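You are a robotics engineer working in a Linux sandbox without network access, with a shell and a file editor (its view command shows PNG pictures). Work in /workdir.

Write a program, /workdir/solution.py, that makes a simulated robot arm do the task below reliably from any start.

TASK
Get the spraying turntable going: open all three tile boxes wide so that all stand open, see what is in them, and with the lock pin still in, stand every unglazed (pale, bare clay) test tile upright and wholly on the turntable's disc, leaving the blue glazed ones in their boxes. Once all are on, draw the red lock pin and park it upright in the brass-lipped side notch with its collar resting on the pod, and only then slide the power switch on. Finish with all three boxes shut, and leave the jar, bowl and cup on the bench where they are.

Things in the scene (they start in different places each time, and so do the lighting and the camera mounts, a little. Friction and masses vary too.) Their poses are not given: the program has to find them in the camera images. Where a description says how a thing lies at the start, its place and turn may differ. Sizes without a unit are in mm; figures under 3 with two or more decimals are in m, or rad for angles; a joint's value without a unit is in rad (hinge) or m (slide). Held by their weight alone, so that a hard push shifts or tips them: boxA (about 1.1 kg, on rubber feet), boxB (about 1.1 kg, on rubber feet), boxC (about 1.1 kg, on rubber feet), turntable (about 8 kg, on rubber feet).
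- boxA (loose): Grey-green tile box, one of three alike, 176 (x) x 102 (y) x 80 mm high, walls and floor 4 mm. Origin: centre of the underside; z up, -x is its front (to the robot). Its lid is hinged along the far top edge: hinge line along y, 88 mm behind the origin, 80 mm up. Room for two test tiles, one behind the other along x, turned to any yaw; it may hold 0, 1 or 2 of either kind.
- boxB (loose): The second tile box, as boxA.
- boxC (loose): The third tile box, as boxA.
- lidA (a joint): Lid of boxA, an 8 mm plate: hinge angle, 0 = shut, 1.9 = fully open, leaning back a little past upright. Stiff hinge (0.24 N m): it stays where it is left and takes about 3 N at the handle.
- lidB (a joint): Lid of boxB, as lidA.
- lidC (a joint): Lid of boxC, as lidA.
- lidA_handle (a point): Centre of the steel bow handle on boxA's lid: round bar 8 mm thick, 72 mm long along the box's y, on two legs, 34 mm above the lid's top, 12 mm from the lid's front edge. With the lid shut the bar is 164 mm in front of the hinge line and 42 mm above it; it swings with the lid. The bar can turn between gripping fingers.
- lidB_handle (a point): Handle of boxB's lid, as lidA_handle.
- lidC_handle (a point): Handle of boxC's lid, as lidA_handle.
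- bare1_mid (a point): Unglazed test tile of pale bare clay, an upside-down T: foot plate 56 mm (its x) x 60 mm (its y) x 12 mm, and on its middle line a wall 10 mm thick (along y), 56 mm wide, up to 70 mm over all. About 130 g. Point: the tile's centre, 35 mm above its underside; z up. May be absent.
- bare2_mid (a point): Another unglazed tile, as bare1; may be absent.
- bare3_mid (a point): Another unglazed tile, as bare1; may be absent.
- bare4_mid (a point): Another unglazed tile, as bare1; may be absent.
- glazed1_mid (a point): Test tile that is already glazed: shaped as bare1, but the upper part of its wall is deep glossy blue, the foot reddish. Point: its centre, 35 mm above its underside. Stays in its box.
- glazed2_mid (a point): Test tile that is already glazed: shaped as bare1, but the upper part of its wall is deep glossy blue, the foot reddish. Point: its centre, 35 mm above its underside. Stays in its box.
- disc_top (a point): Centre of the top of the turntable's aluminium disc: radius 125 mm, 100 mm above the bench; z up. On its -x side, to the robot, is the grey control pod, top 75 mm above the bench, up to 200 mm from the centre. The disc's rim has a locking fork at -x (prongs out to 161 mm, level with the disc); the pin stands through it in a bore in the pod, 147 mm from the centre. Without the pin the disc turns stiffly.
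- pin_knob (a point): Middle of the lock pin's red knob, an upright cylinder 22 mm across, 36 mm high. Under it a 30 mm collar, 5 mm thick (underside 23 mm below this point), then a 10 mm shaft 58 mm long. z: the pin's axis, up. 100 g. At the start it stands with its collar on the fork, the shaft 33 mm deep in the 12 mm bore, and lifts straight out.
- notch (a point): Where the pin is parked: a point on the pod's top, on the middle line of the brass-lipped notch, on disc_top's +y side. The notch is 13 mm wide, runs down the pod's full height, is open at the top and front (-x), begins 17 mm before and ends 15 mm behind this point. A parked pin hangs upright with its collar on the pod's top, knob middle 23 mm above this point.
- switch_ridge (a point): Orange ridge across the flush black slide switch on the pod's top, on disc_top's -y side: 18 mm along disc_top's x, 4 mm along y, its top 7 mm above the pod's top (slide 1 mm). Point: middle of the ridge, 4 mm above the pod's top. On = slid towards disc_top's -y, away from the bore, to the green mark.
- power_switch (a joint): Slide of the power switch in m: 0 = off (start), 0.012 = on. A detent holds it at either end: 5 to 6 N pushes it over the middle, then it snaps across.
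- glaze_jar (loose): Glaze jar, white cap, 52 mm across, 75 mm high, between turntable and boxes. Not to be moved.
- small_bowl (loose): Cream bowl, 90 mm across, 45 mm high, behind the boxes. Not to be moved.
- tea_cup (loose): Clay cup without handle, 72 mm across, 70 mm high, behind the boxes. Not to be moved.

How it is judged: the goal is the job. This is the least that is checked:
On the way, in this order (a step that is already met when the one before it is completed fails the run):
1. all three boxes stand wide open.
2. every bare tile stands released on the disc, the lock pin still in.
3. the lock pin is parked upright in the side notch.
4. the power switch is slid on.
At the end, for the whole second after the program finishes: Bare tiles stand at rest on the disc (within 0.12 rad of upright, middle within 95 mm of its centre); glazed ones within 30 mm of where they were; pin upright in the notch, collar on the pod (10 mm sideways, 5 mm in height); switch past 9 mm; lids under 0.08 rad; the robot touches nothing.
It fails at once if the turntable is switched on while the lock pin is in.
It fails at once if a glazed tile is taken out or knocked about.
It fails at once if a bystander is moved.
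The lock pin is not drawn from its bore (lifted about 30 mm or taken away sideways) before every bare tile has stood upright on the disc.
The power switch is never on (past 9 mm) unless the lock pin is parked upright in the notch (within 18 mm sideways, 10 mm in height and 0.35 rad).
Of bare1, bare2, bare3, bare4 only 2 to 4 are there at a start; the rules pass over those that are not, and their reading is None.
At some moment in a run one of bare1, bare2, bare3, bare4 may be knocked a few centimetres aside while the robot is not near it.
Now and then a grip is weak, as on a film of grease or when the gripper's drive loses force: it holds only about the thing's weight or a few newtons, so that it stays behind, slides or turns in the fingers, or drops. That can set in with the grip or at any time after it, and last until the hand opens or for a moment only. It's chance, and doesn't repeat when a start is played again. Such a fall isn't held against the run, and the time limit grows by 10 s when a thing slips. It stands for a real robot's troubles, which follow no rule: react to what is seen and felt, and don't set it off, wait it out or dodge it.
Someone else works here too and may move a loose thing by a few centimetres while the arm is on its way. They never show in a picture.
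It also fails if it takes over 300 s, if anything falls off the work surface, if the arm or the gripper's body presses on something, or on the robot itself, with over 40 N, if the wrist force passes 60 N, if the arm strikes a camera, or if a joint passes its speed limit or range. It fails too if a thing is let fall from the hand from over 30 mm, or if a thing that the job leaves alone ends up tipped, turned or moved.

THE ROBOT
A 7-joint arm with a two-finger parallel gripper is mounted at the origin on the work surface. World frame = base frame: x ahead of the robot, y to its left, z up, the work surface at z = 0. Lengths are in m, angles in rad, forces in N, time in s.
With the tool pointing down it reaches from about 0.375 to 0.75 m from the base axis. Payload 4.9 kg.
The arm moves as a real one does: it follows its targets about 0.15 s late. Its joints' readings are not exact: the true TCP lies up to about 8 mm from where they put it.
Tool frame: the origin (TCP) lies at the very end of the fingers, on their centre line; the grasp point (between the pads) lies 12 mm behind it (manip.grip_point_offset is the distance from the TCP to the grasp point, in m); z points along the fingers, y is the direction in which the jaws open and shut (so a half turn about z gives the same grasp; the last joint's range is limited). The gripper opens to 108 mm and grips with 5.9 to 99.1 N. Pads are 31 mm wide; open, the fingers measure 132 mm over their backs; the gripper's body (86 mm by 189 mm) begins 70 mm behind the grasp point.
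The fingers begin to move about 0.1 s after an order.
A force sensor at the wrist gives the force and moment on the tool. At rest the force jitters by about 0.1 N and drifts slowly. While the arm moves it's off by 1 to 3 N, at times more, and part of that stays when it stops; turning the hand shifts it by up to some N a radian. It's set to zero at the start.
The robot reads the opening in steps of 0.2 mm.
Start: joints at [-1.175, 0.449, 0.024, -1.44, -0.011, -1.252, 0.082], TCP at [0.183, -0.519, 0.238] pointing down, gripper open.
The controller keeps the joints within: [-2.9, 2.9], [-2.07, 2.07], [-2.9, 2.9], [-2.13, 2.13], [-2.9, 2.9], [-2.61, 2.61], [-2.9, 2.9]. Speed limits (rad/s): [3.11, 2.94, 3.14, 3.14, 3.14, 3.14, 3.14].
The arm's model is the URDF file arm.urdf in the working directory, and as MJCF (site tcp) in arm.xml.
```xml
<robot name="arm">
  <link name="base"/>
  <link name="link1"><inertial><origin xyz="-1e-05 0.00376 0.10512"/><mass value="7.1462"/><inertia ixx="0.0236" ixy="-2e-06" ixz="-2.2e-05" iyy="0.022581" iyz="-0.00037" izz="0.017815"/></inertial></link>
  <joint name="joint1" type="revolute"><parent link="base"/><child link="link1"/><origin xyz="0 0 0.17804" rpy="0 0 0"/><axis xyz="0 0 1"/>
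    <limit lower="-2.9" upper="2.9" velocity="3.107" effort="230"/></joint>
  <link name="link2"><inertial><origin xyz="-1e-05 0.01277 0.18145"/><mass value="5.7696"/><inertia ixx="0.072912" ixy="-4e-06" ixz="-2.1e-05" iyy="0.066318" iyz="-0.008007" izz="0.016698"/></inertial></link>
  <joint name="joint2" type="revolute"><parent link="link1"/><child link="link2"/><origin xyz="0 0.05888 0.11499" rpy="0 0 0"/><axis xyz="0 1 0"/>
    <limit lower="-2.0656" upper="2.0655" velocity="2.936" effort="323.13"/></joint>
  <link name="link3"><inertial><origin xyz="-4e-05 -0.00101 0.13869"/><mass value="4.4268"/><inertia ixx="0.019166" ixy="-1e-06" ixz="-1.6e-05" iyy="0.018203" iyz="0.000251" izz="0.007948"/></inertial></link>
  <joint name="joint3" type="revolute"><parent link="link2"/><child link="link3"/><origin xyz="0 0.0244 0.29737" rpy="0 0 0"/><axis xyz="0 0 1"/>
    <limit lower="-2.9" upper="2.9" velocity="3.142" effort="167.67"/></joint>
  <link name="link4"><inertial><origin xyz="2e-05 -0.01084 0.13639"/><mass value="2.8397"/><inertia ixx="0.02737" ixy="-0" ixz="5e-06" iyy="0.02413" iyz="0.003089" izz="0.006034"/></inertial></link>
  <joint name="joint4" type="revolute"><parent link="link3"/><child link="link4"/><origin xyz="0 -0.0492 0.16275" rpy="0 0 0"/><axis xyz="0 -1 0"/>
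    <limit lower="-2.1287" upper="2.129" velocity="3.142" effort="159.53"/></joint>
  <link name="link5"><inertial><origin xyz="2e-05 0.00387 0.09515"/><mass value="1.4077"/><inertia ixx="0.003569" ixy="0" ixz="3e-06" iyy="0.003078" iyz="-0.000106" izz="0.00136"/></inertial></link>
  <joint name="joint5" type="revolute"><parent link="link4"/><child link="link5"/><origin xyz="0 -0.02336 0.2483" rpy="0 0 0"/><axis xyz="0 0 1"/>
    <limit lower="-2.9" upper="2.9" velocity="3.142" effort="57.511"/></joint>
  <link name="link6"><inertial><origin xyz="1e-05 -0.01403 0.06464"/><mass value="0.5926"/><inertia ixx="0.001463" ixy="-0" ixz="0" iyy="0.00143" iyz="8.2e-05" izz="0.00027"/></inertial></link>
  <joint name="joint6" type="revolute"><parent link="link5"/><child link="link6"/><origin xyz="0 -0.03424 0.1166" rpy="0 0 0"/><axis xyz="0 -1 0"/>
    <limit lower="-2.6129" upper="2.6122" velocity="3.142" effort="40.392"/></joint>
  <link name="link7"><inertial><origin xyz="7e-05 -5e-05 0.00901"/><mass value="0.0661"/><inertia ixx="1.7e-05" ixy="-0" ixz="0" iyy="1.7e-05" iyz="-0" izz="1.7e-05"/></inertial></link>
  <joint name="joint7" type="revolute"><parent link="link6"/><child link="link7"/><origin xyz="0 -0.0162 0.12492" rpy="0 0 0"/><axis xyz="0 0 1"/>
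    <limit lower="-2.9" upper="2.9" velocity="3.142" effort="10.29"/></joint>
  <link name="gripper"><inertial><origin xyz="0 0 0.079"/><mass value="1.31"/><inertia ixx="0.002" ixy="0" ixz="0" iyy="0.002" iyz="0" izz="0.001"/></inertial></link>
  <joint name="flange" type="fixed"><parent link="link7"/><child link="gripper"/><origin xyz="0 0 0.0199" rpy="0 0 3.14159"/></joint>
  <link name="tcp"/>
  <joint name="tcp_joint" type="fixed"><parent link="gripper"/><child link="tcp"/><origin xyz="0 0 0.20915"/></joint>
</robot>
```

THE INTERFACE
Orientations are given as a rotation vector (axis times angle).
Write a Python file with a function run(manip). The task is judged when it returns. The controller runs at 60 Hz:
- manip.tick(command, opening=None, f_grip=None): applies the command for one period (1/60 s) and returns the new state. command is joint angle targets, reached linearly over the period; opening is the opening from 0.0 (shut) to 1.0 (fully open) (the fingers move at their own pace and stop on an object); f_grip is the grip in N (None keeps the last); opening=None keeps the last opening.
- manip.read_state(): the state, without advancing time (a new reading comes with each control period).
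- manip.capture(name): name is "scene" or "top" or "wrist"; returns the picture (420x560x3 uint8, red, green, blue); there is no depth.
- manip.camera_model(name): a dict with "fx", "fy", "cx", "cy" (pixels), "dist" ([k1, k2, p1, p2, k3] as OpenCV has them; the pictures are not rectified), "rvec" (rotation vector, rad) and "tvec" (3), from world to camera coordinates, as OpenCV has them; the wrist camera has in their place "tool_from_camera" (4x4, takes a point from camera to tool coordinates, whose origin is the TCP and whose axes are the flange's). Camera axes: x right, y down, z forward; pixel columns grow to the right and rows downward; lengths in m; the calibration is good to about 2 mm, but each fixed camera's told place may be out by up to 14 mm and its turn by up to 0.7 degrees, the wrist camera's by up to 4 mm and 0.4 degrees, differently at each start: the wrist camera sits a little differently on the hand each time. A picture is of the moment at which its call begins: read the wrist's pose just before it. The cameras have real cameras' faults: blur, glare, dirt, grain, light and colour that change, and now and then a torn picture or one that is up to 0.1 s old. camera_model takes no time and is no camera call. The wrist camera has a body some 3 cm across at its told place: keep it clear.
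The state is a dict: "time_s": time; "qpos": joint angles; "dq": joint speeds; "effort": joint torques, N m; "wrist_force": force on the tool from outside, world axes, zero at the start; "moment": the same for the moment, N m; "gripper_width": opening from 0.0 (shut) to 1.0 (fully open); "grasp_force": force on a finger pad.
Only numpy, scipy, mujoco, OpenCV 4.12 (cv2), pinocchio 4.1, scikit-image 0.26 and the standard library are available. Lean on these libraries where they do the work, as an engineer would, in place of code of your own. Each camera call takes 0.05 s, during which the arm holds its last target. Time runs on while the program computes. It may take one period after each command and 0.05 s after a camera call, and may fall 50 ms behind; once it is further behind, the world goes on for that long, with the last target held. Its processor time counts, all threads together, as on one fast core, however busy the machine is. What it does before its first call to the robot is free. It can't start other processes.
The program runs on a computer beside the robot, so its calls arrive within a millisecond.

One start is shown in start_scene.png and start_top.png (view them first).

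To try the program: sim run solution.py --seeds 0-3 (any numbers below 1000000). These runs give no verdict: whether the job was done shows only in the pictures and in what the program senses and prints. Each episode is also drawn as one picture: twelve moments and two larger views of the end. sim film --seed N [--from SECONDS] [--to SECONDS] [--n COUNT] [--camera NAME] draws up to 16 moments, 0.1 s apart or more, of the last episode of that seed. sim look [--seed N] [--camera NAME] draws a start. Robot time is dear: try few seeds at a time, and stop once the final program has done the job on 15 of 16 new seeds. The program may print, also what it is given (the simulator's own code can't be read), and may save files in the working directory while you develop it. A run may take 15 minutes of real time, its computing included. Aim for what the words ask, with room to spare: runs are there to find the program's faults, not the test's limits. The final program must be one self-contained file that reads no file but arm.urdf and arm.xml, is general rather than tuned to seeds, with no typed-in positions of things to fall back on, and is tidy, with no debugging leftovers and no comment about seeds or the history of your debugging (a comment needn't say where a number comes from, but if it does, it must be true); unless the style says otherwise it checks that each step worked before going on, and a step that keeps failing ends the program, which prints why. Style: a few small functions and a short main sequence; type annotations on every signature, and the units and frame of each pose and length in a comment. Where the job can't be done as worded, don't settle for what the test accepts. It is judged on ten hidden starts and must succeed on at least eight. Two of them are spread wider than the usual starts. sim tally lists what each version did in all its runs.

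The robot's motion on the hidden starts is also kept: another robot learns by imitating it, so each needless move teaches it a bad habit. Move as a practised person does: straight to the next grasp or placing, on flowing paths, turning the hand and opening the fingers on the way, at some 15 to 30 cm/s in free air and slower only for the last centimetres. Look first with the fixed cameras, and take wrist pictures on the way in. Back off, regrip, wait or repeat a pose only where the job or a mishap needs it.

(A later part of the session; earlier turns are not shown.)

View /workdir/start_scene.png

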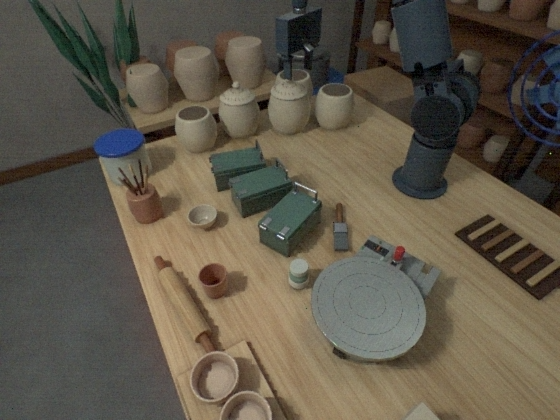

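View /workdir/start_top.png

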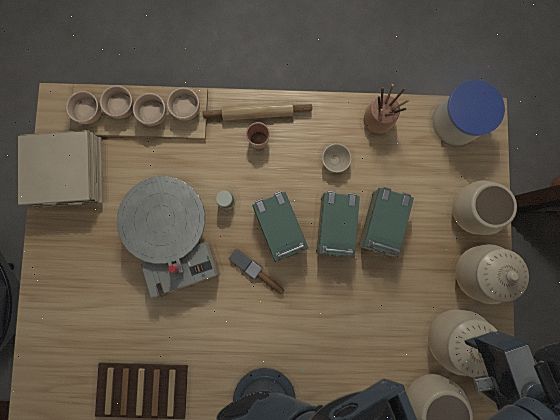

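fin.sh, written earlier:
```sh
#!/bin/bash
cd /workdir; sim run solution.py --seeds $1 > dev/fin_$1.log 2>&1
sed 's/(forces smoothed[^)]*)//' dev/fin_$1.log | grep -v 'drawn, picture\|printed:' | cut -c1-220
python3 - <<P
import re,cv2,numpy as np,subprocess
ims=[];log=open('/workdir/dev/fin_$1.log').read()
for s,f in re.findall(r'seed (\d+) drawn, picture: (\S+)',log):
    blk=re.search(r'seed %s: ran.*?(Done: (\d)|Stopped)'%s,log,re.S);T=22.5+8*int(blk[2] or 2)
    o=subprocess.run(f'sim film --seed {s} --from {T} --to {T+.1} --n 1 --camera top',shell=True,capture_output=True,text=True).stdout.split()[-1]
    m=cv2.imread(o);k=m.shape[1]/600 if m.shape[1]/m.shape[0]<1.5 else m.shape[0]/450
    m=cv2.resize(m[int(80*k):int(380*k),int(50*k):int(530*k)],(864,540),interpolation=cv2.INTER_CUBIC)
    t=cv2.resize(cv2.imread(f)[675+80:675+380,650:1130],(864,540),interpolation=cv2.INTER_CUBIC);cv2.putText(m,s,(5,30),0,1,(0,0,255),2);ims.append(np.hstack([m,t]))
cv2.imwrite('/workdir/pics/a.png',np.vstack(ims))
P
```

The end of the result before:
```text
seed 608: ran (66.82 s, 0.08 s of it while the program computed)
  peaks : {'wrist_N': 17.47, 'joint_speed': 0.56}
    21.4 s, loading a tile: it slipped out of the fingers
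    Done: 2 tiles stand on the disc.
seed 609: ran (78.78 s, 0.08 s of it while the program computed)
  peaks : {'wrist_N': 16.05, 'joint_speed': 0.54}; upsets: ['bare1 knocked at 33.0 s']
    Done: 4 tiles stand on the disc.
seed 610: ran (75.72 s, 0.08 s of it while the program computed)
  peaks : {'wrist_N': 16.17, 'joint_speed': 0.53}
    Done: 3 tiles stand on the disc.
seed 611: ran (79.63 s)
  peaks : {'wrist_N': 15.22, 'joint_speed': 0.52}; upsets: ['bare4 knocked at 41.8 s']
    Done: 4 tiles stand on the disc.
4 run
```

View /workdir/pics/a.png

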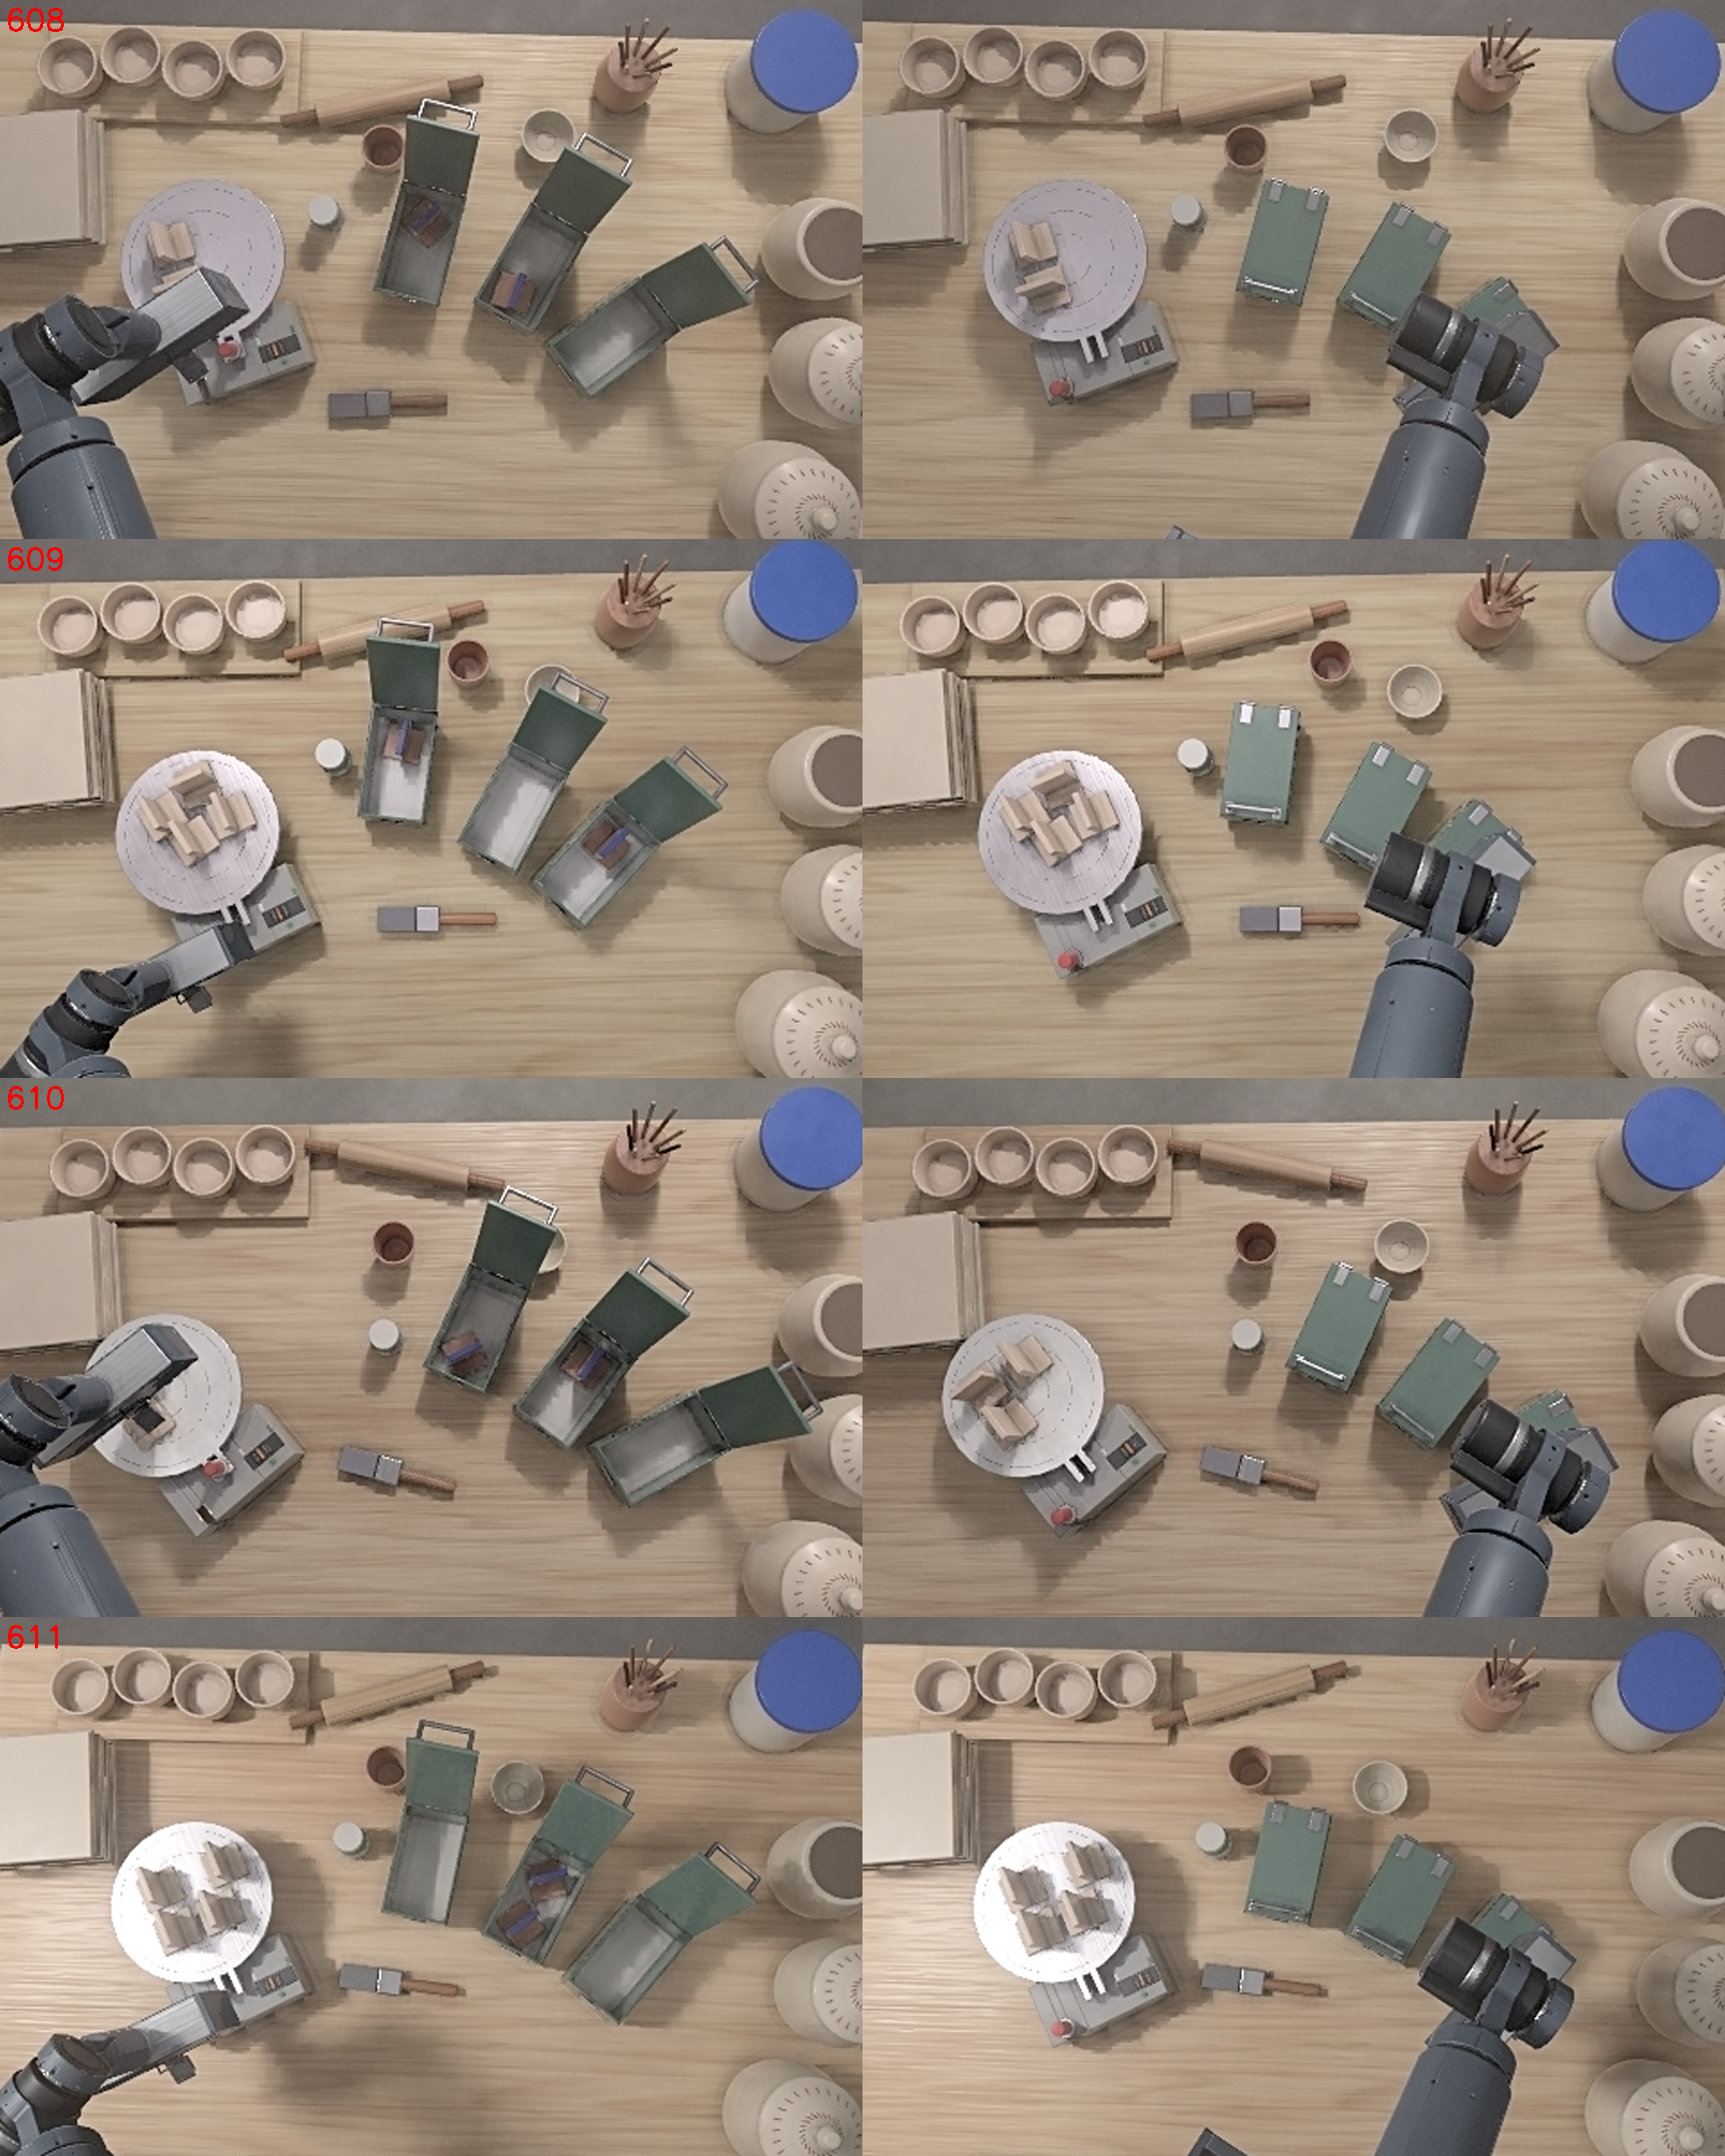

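```bash
cd /workdir; cat dev/fin_608-611.log; f=$(sim film --seed 610 --from 18 --to 50 --n 16 --camera top | awk '{print $NF}' | tail -1); cp $f pics/b.png; python3 -c "
import cv2;print(cv2.imread('pics/b.png').shape)"
```

View /workdir/pics/b.png

```text
seed 608: ran (66.82 s, 0.08 s of it while the program computed)
  peaks (forces smoothed over 0.04 s; joint_speed as a share of its limit): {'wrist_N': 17.47, 'joint_speed': 0.56}
  printed:
    21.4 s, loading a tile: it slipped out of the fingers
    Done: 2 tiles stand on the disc.
seed 609: ran (78.78 s, 0.08 s of it while the program computed)
  peaks (forces smoothed over 0.04 s; joint_speed as a share of its limit): {'wrist_N': 16.05, 'joint_speed': 0.54}; upsets: ['bare1 knocked at 33.0 s']
  printed:
    Done: 4 tiles stand on the disc.
seed 610: ran (75.72 s, 0.08 s of it while the program computed)
  peaks (forces smoothed over 0.04 s; joint_speed as a share of its limit): {'wrist_N': 16.17, 'joint_speed': 0.53}
  printed:
    Done: 3 tiles stand on the disc.
seed 611: ran (79.63 s)
  peaks (forces smoothed over 0.04 s; joint_speed as a share of its limit): {'wrist_N': 15.22, 'joint_speed': 0.52}; upsets: ['bare4 knocked at 41.8 s']
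  printed:
    Done: 4 tiles stand on the disc.
seed 608 drawn, picture: /workdir/pics/film_98_608.png
seed 609 drawn, picture: /workdir/pics/film_98_609.png
seed 610 drawn, picture: /workdir/pics/film_98_610.png
seed 611 drawn, picture: /workdir/pics/film_98_611.png
4 run
(900, 1200, 3)
```

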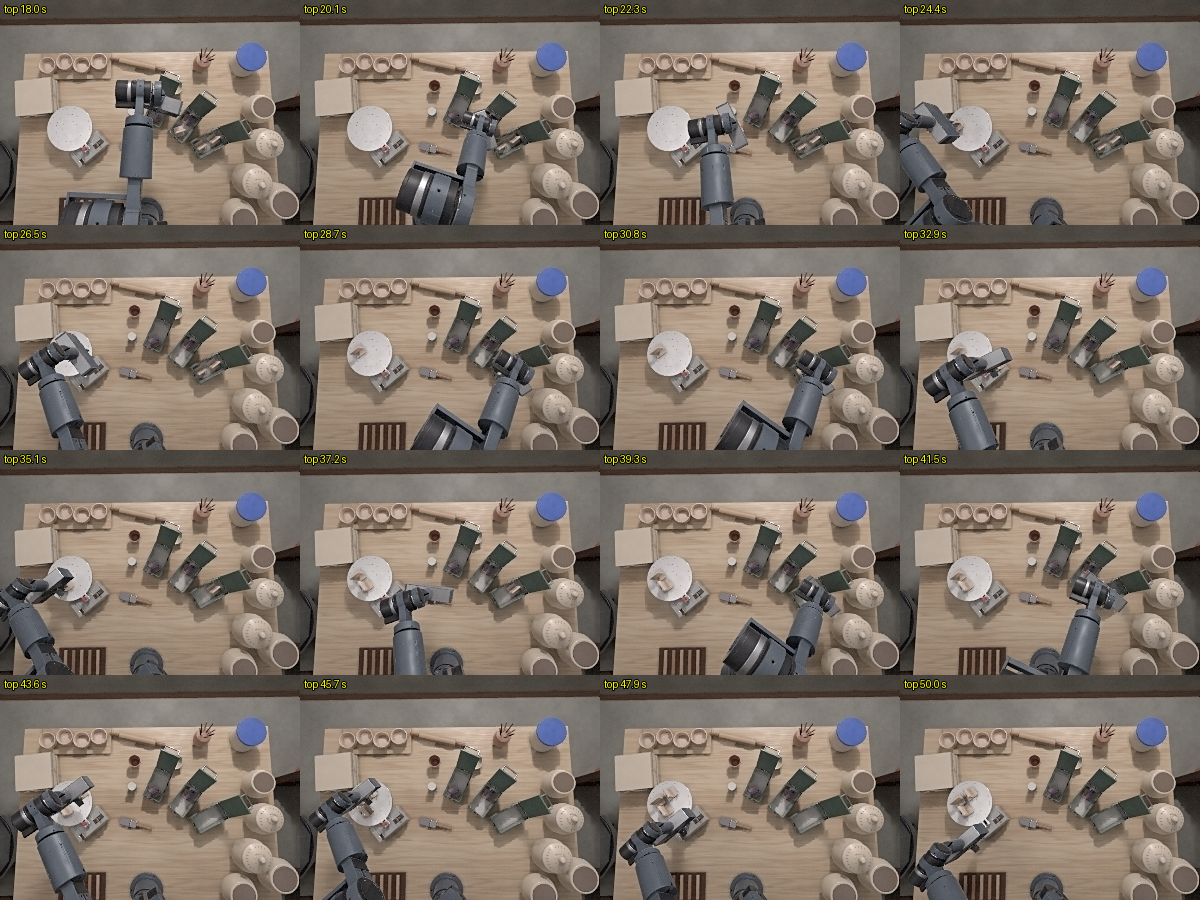

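```bash
cd /workdir; dev/fin.sh 612-615
```

View /workdir/pics/a.png

```text
seed 612: ran (82.2 s)
  peaks : {'wrist_N': 15.73, 'joint_speed': 0.58}; upsets: ['bare4 knocked at 9.9 s']
    46.3 s, loading a tile: it slipped out of the fingers
    Done: 4 tiles stand on the disc.
seed 613: ran (84.07 s)
  peaks : {'wrist_N': 14.61, 'joint_speed': 0.5}
    28.6 s, loading a tile: it slipped out of the fingers
    Done: 4 tiles stand on the disc.
seed 614: ran (82.63 s)
  peaks : {'wrist_N': 18.16, 'joint_speed': 0.52}; upsets: ['bare3 knocked at 54.8 s']
    Done: 3 tiles stand on the disc.
seed 615: ran (69.4 s)
  peaks : {'wrist_N': 15.64, 'joint_speed': 0.52}; upsets: ['bare2 knocked at 62.5 s']
    Done: 3 tiles stand on the disc.
4 run
```

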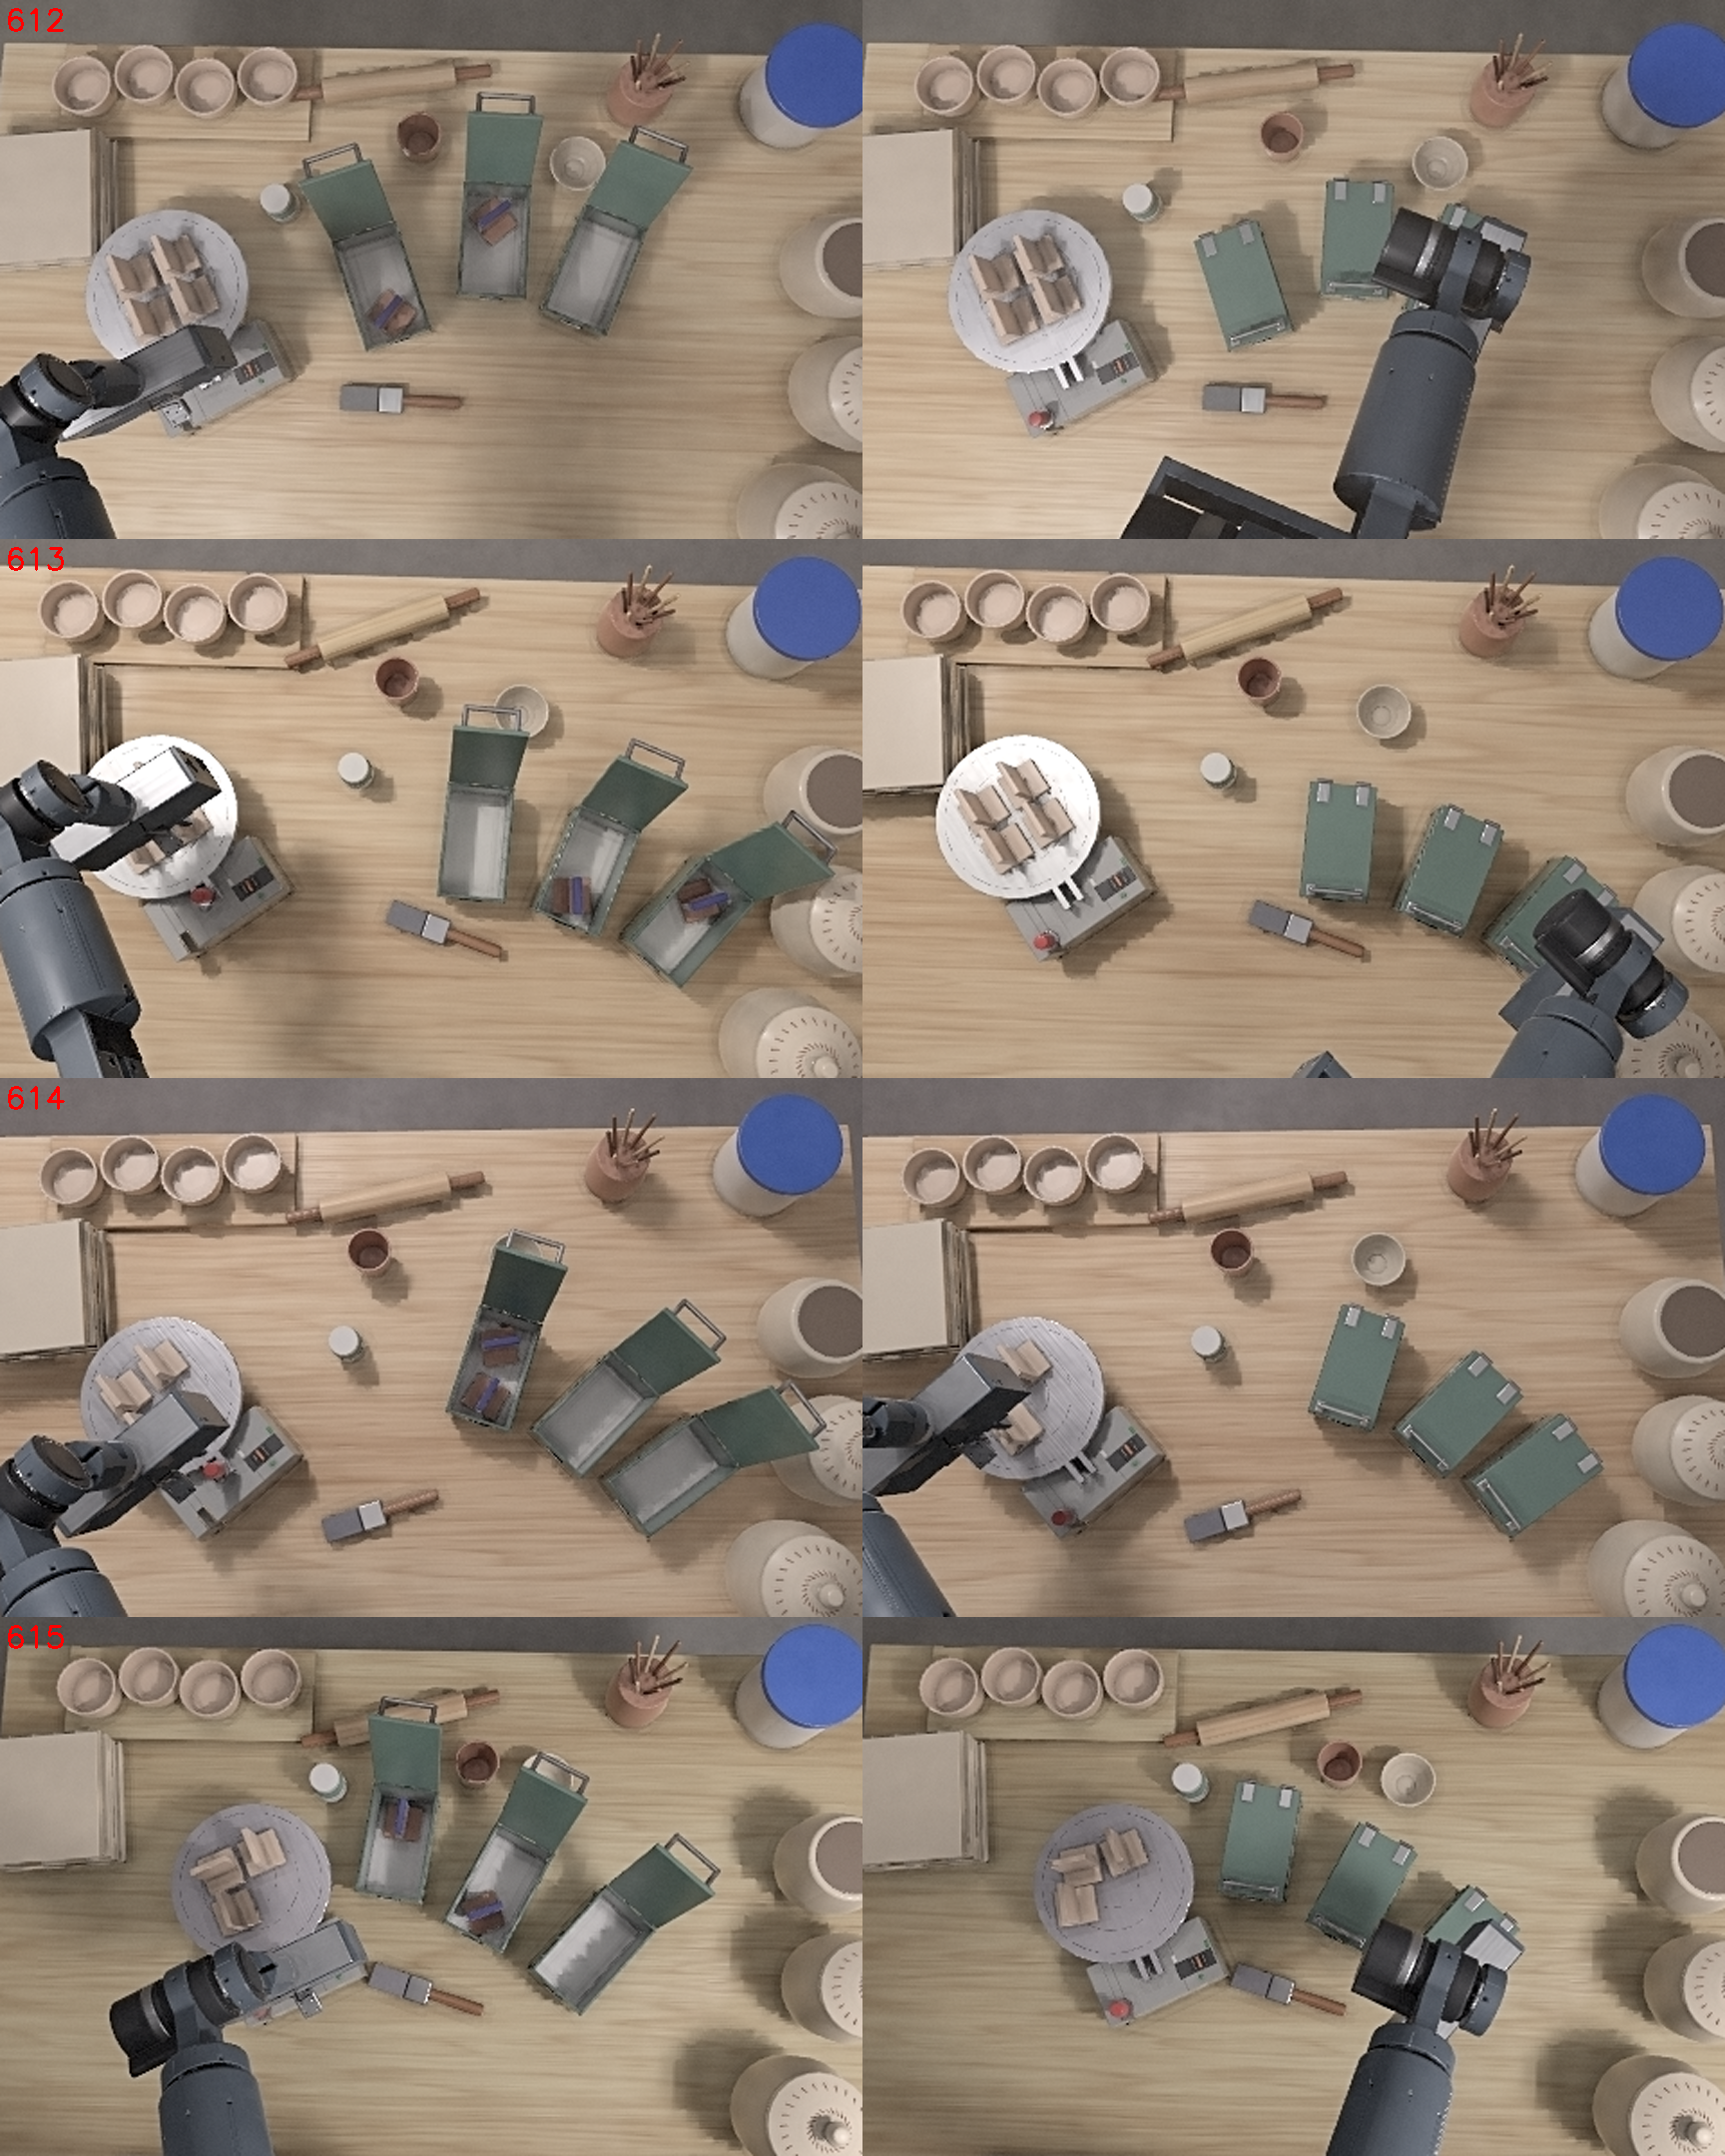

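```bash
cd /workdir; python3 - <<'E'
import re,glob,cv2,numpy as np
fs={}
for l in sorted(glob.glob('dev/fin_6*.log')):
    for s,f in re.findall(r'seed (\d+) drawn, picture: (\S+)',open(l).read()): fs[int(s)]=f
ims=[];sw=[]
for s in sorted(fs):
    m=cv2.imread(fs[s]);t=m[675+60:675+390,60:560].copy();cv2.putText(t,str(s),(5,25),0,.8,(0,0,255),2);ims.append(t)
cv2.imwrite('pics/b.png',np.vstack([np.hstack(ims[i:i+4]) for i in range(0,16,4)]))
E
sim tally | tail -30 | cut -c1-400; md5sum solution.py
```

View /workdir/pics/b.png

```text
versions 1-11: 53 runs
version 12, dev/recorded.py: 1 runs, on seeds 8; peak wrist force 12 N, highest fall 178 mm, largest shift of a thing to be left alone 3 mm
version 13, dev/recorded.py: 1 runs, on seeds 8; peak wrist force 19 N, highest fall 178 mm, largest shift of a thing to be left alone 4 mm
version 14, dev/recorded.py: 4 runs, on seeds 100-103; peak wrist force 19 N, highest fall 0 mm, largest shift of a thing to be left alone 2 mm
version 15, solution.py: 10 runs, on seeds 200-209; peak wrist force 22 N, highest fall 1 mm, largest shift of a thing to be left alone 14 mm
version 16, dev/recorded.py: 1 runs, on seeds 207; peak wrist force 18 N, highest fall 0 mm, largest shift of a thing to be left alone 0 mm
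version 17, solution.py: 4 runs, on seeds 300-303; peak wrist force 17 N, highest fall 0 mm, largest shift of a thing to be left alone 0 mm
version 18, dev/recorded.py: 1 runs, on seeds 303; peak wrist force 15 N, highest fall 0 mm, largest shift of a thing to be left alone 0 mm
version 19, solution.py: 4 runs, on seeds 400-403; peak wrist force 17 N, highest fall 0 mm, largest shift of a thing to be left alone 1 mm
version 20, dev/recorded.py: 1 runs, on seeds 402; peak wrist force 16 N, highest fall 0 mm, largest shift of a thing to be left alone 0 mm
version 21, solution.py: 4 runs, on seeds 500-503; peak wrist force 23 N, highest fall 0 mm, largest shift of a thing to be left alone 2 mm
version 22, dev/recorded.py: 1 runs, on seeds 503; peak wrist force 16 N, highest fall 0 mm, largest shift of a thing to be left alone 0 mm
version 23, solution.py as it stands: 17 runs, on seeds 503,600-615; peak wrist force 18 N, highest fall 0 mm, largest shift of a thing to be left alone 2 mm
6867360ade4c4a84081ccf0226eb0503  solution.py
```

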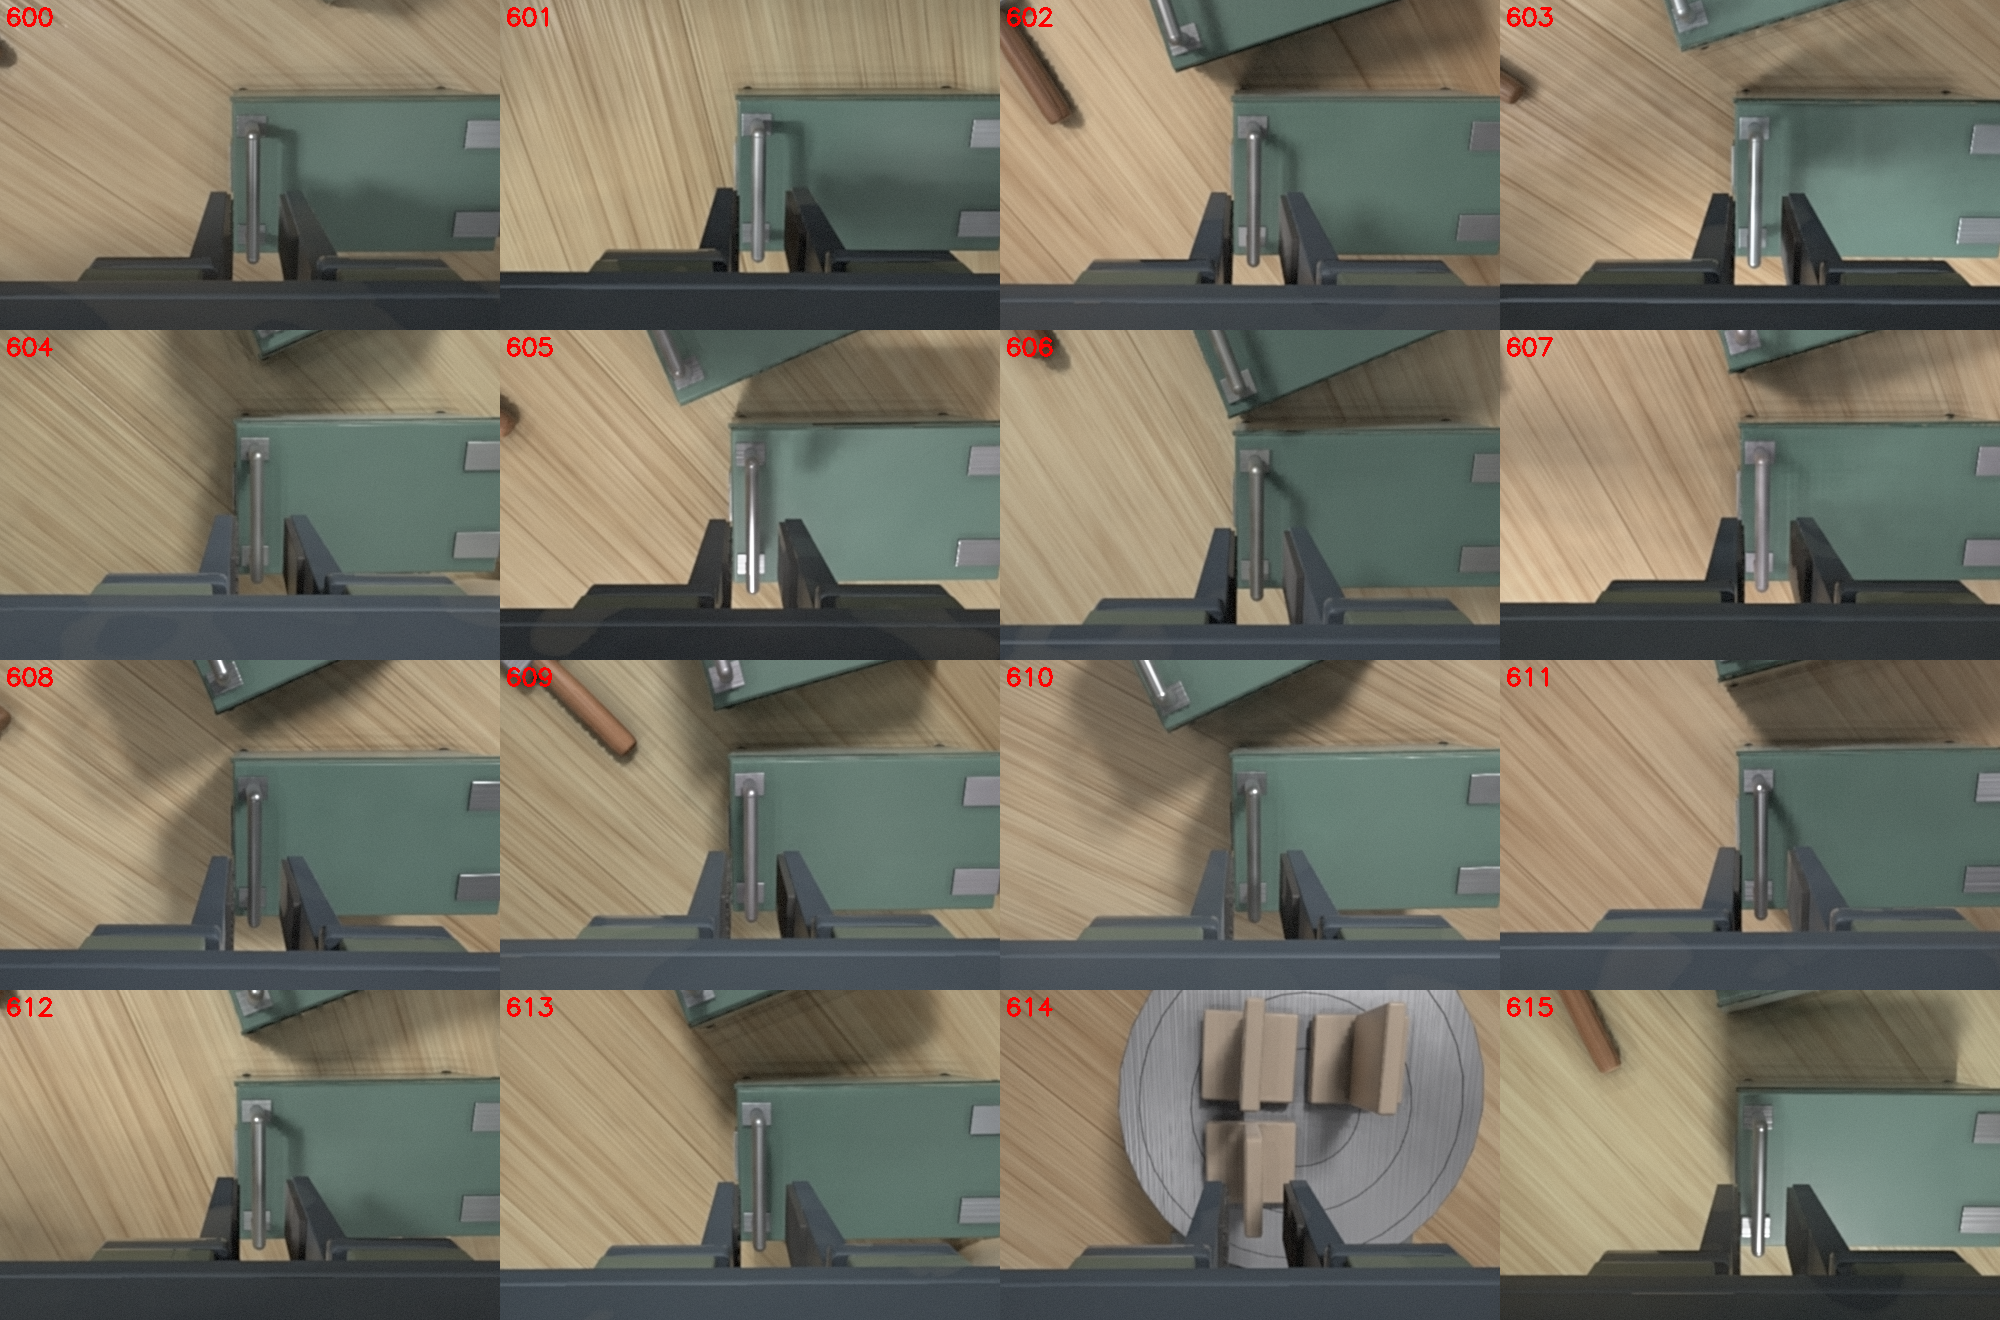

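```bash
cd /workdir; python3 - <<'E'
import subprocess,cv2,numpy as np
ims=[]
for s,T in (615,69.3),(609,78.7),(606,60.7),(611,79.5):
    o=subprocess.run(f'sim film --seed {s} --from {T} --to {T+.1} --n 1 --camera scene',shell=True,capture_output=True,text=True).stdout.split()[-1]
    m=cv2.imread(o)
    if m.shape[1]/m.shape[0]>1.5: m=m[:,:int(m.shape[0]*4/3)]
    m=cv2.resize(m,(960,720),interpolation=cv2.INTER_CUBIC);cv2.putText(m,str(s),(5,70),0,1,(0,0,255),2);ims.append(m)
cv2.imwrite('pics/b.png',np.vstack([np.hstack(ims[:2]),np.hstack(ims[2:])]))
E
python3 - <<'E'
import ast
s=open('/workdir/solution.py').read();t=ast.parse(s)
print('unannotated',[f.name for f in ast.walk(t) if isinstance(f,ast.FunctionDef) and (f.returns is None or any(a.annotation is None and a.arg!='self' for a in f.args.args))])
E
grep -n -i "seed\|debug\|open(\|imwrite\|pickle" solution.py; wc -l solution.py
```

View /workdir/pics/b.png

```text
unannotated []
1382 solution.py
```

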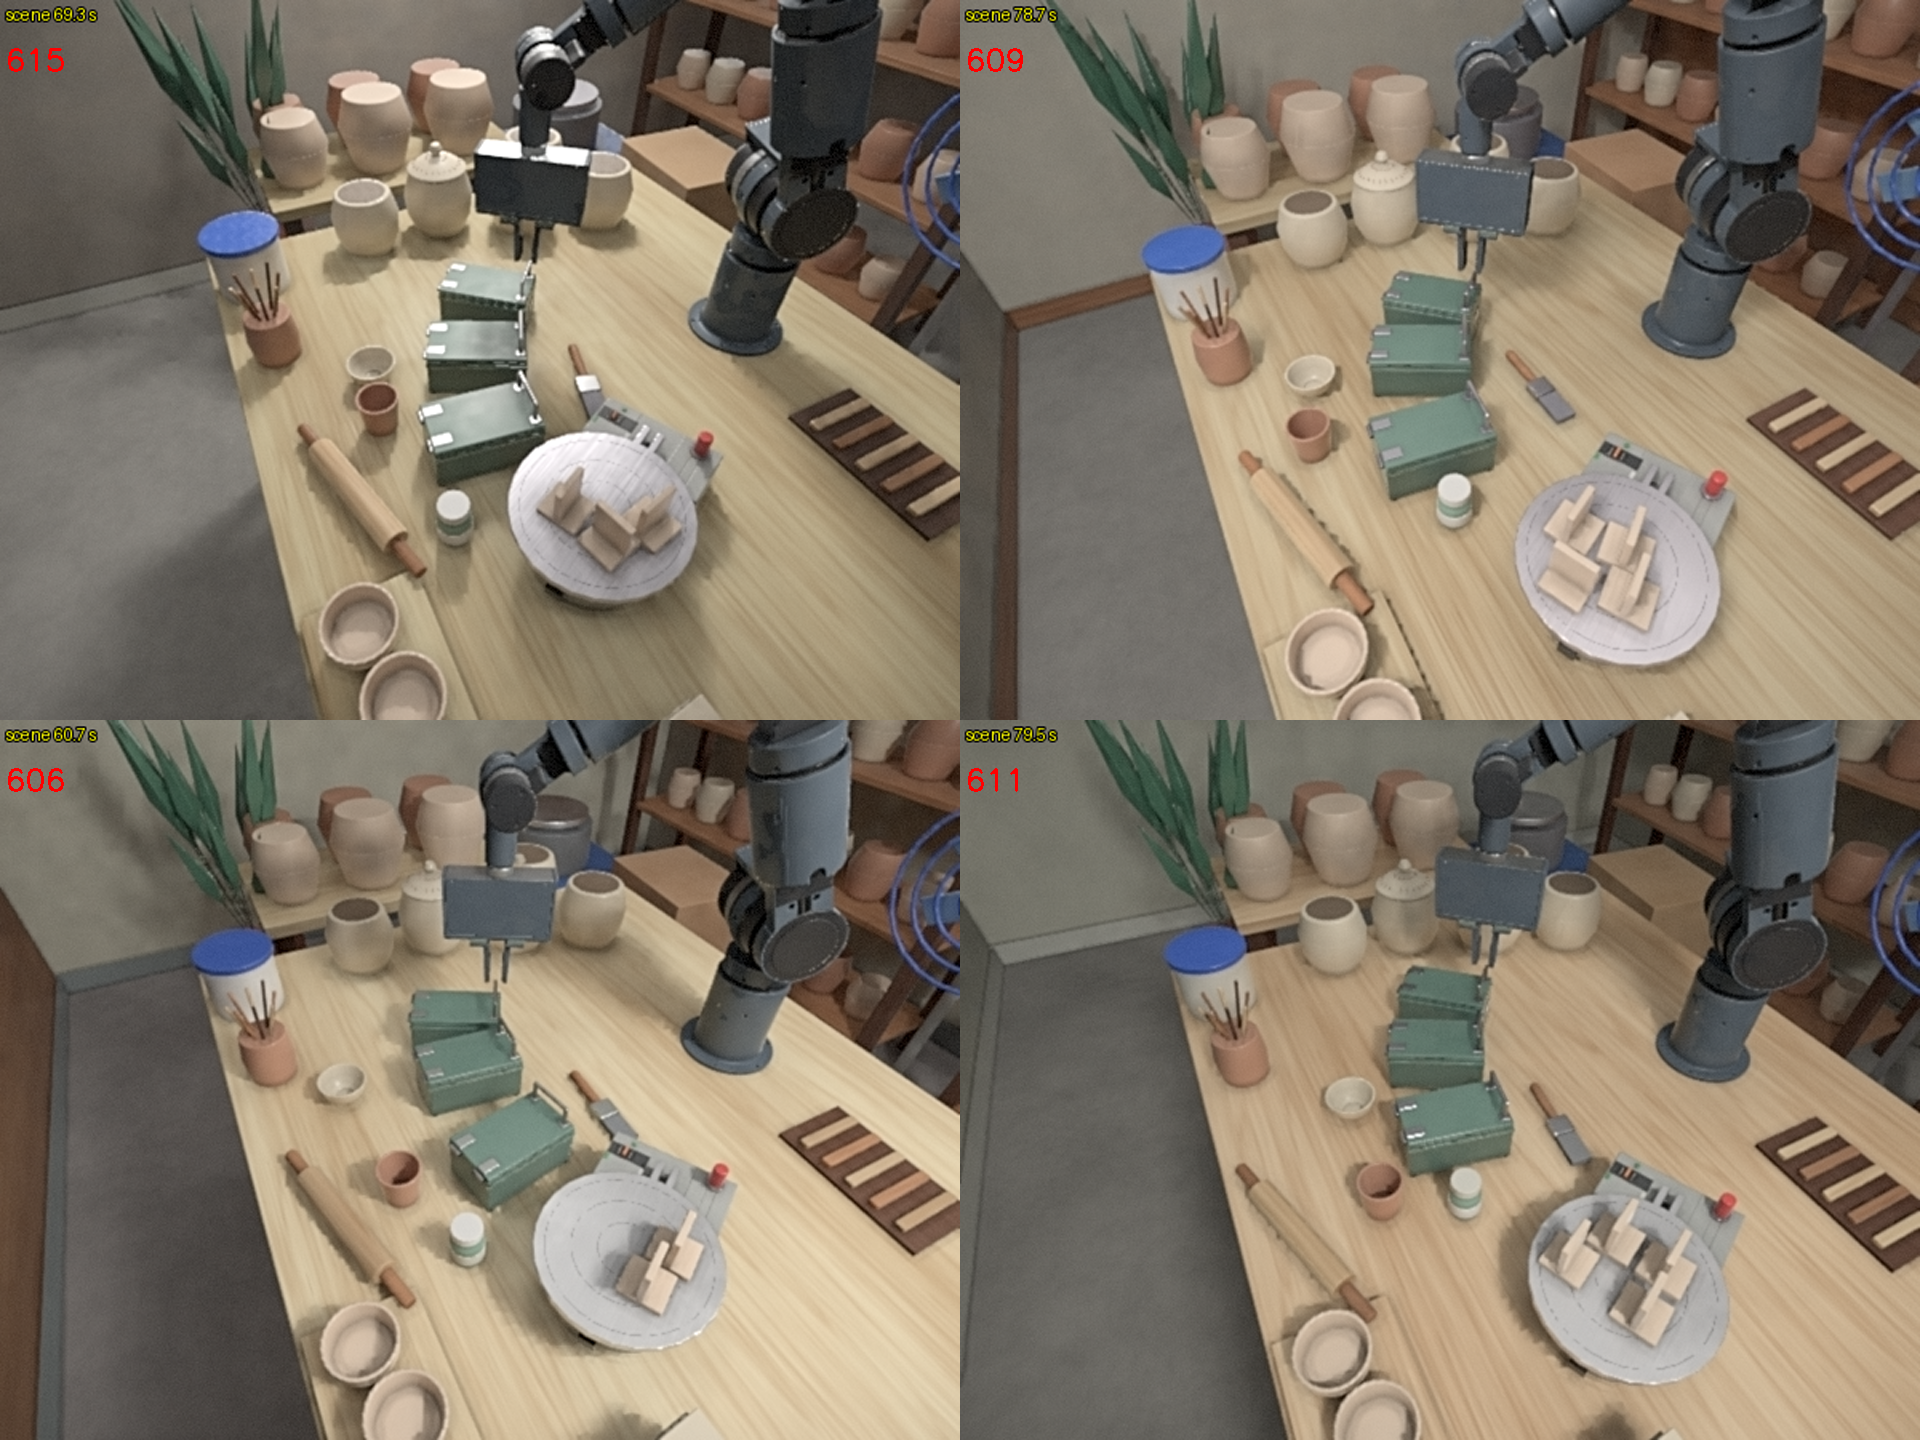

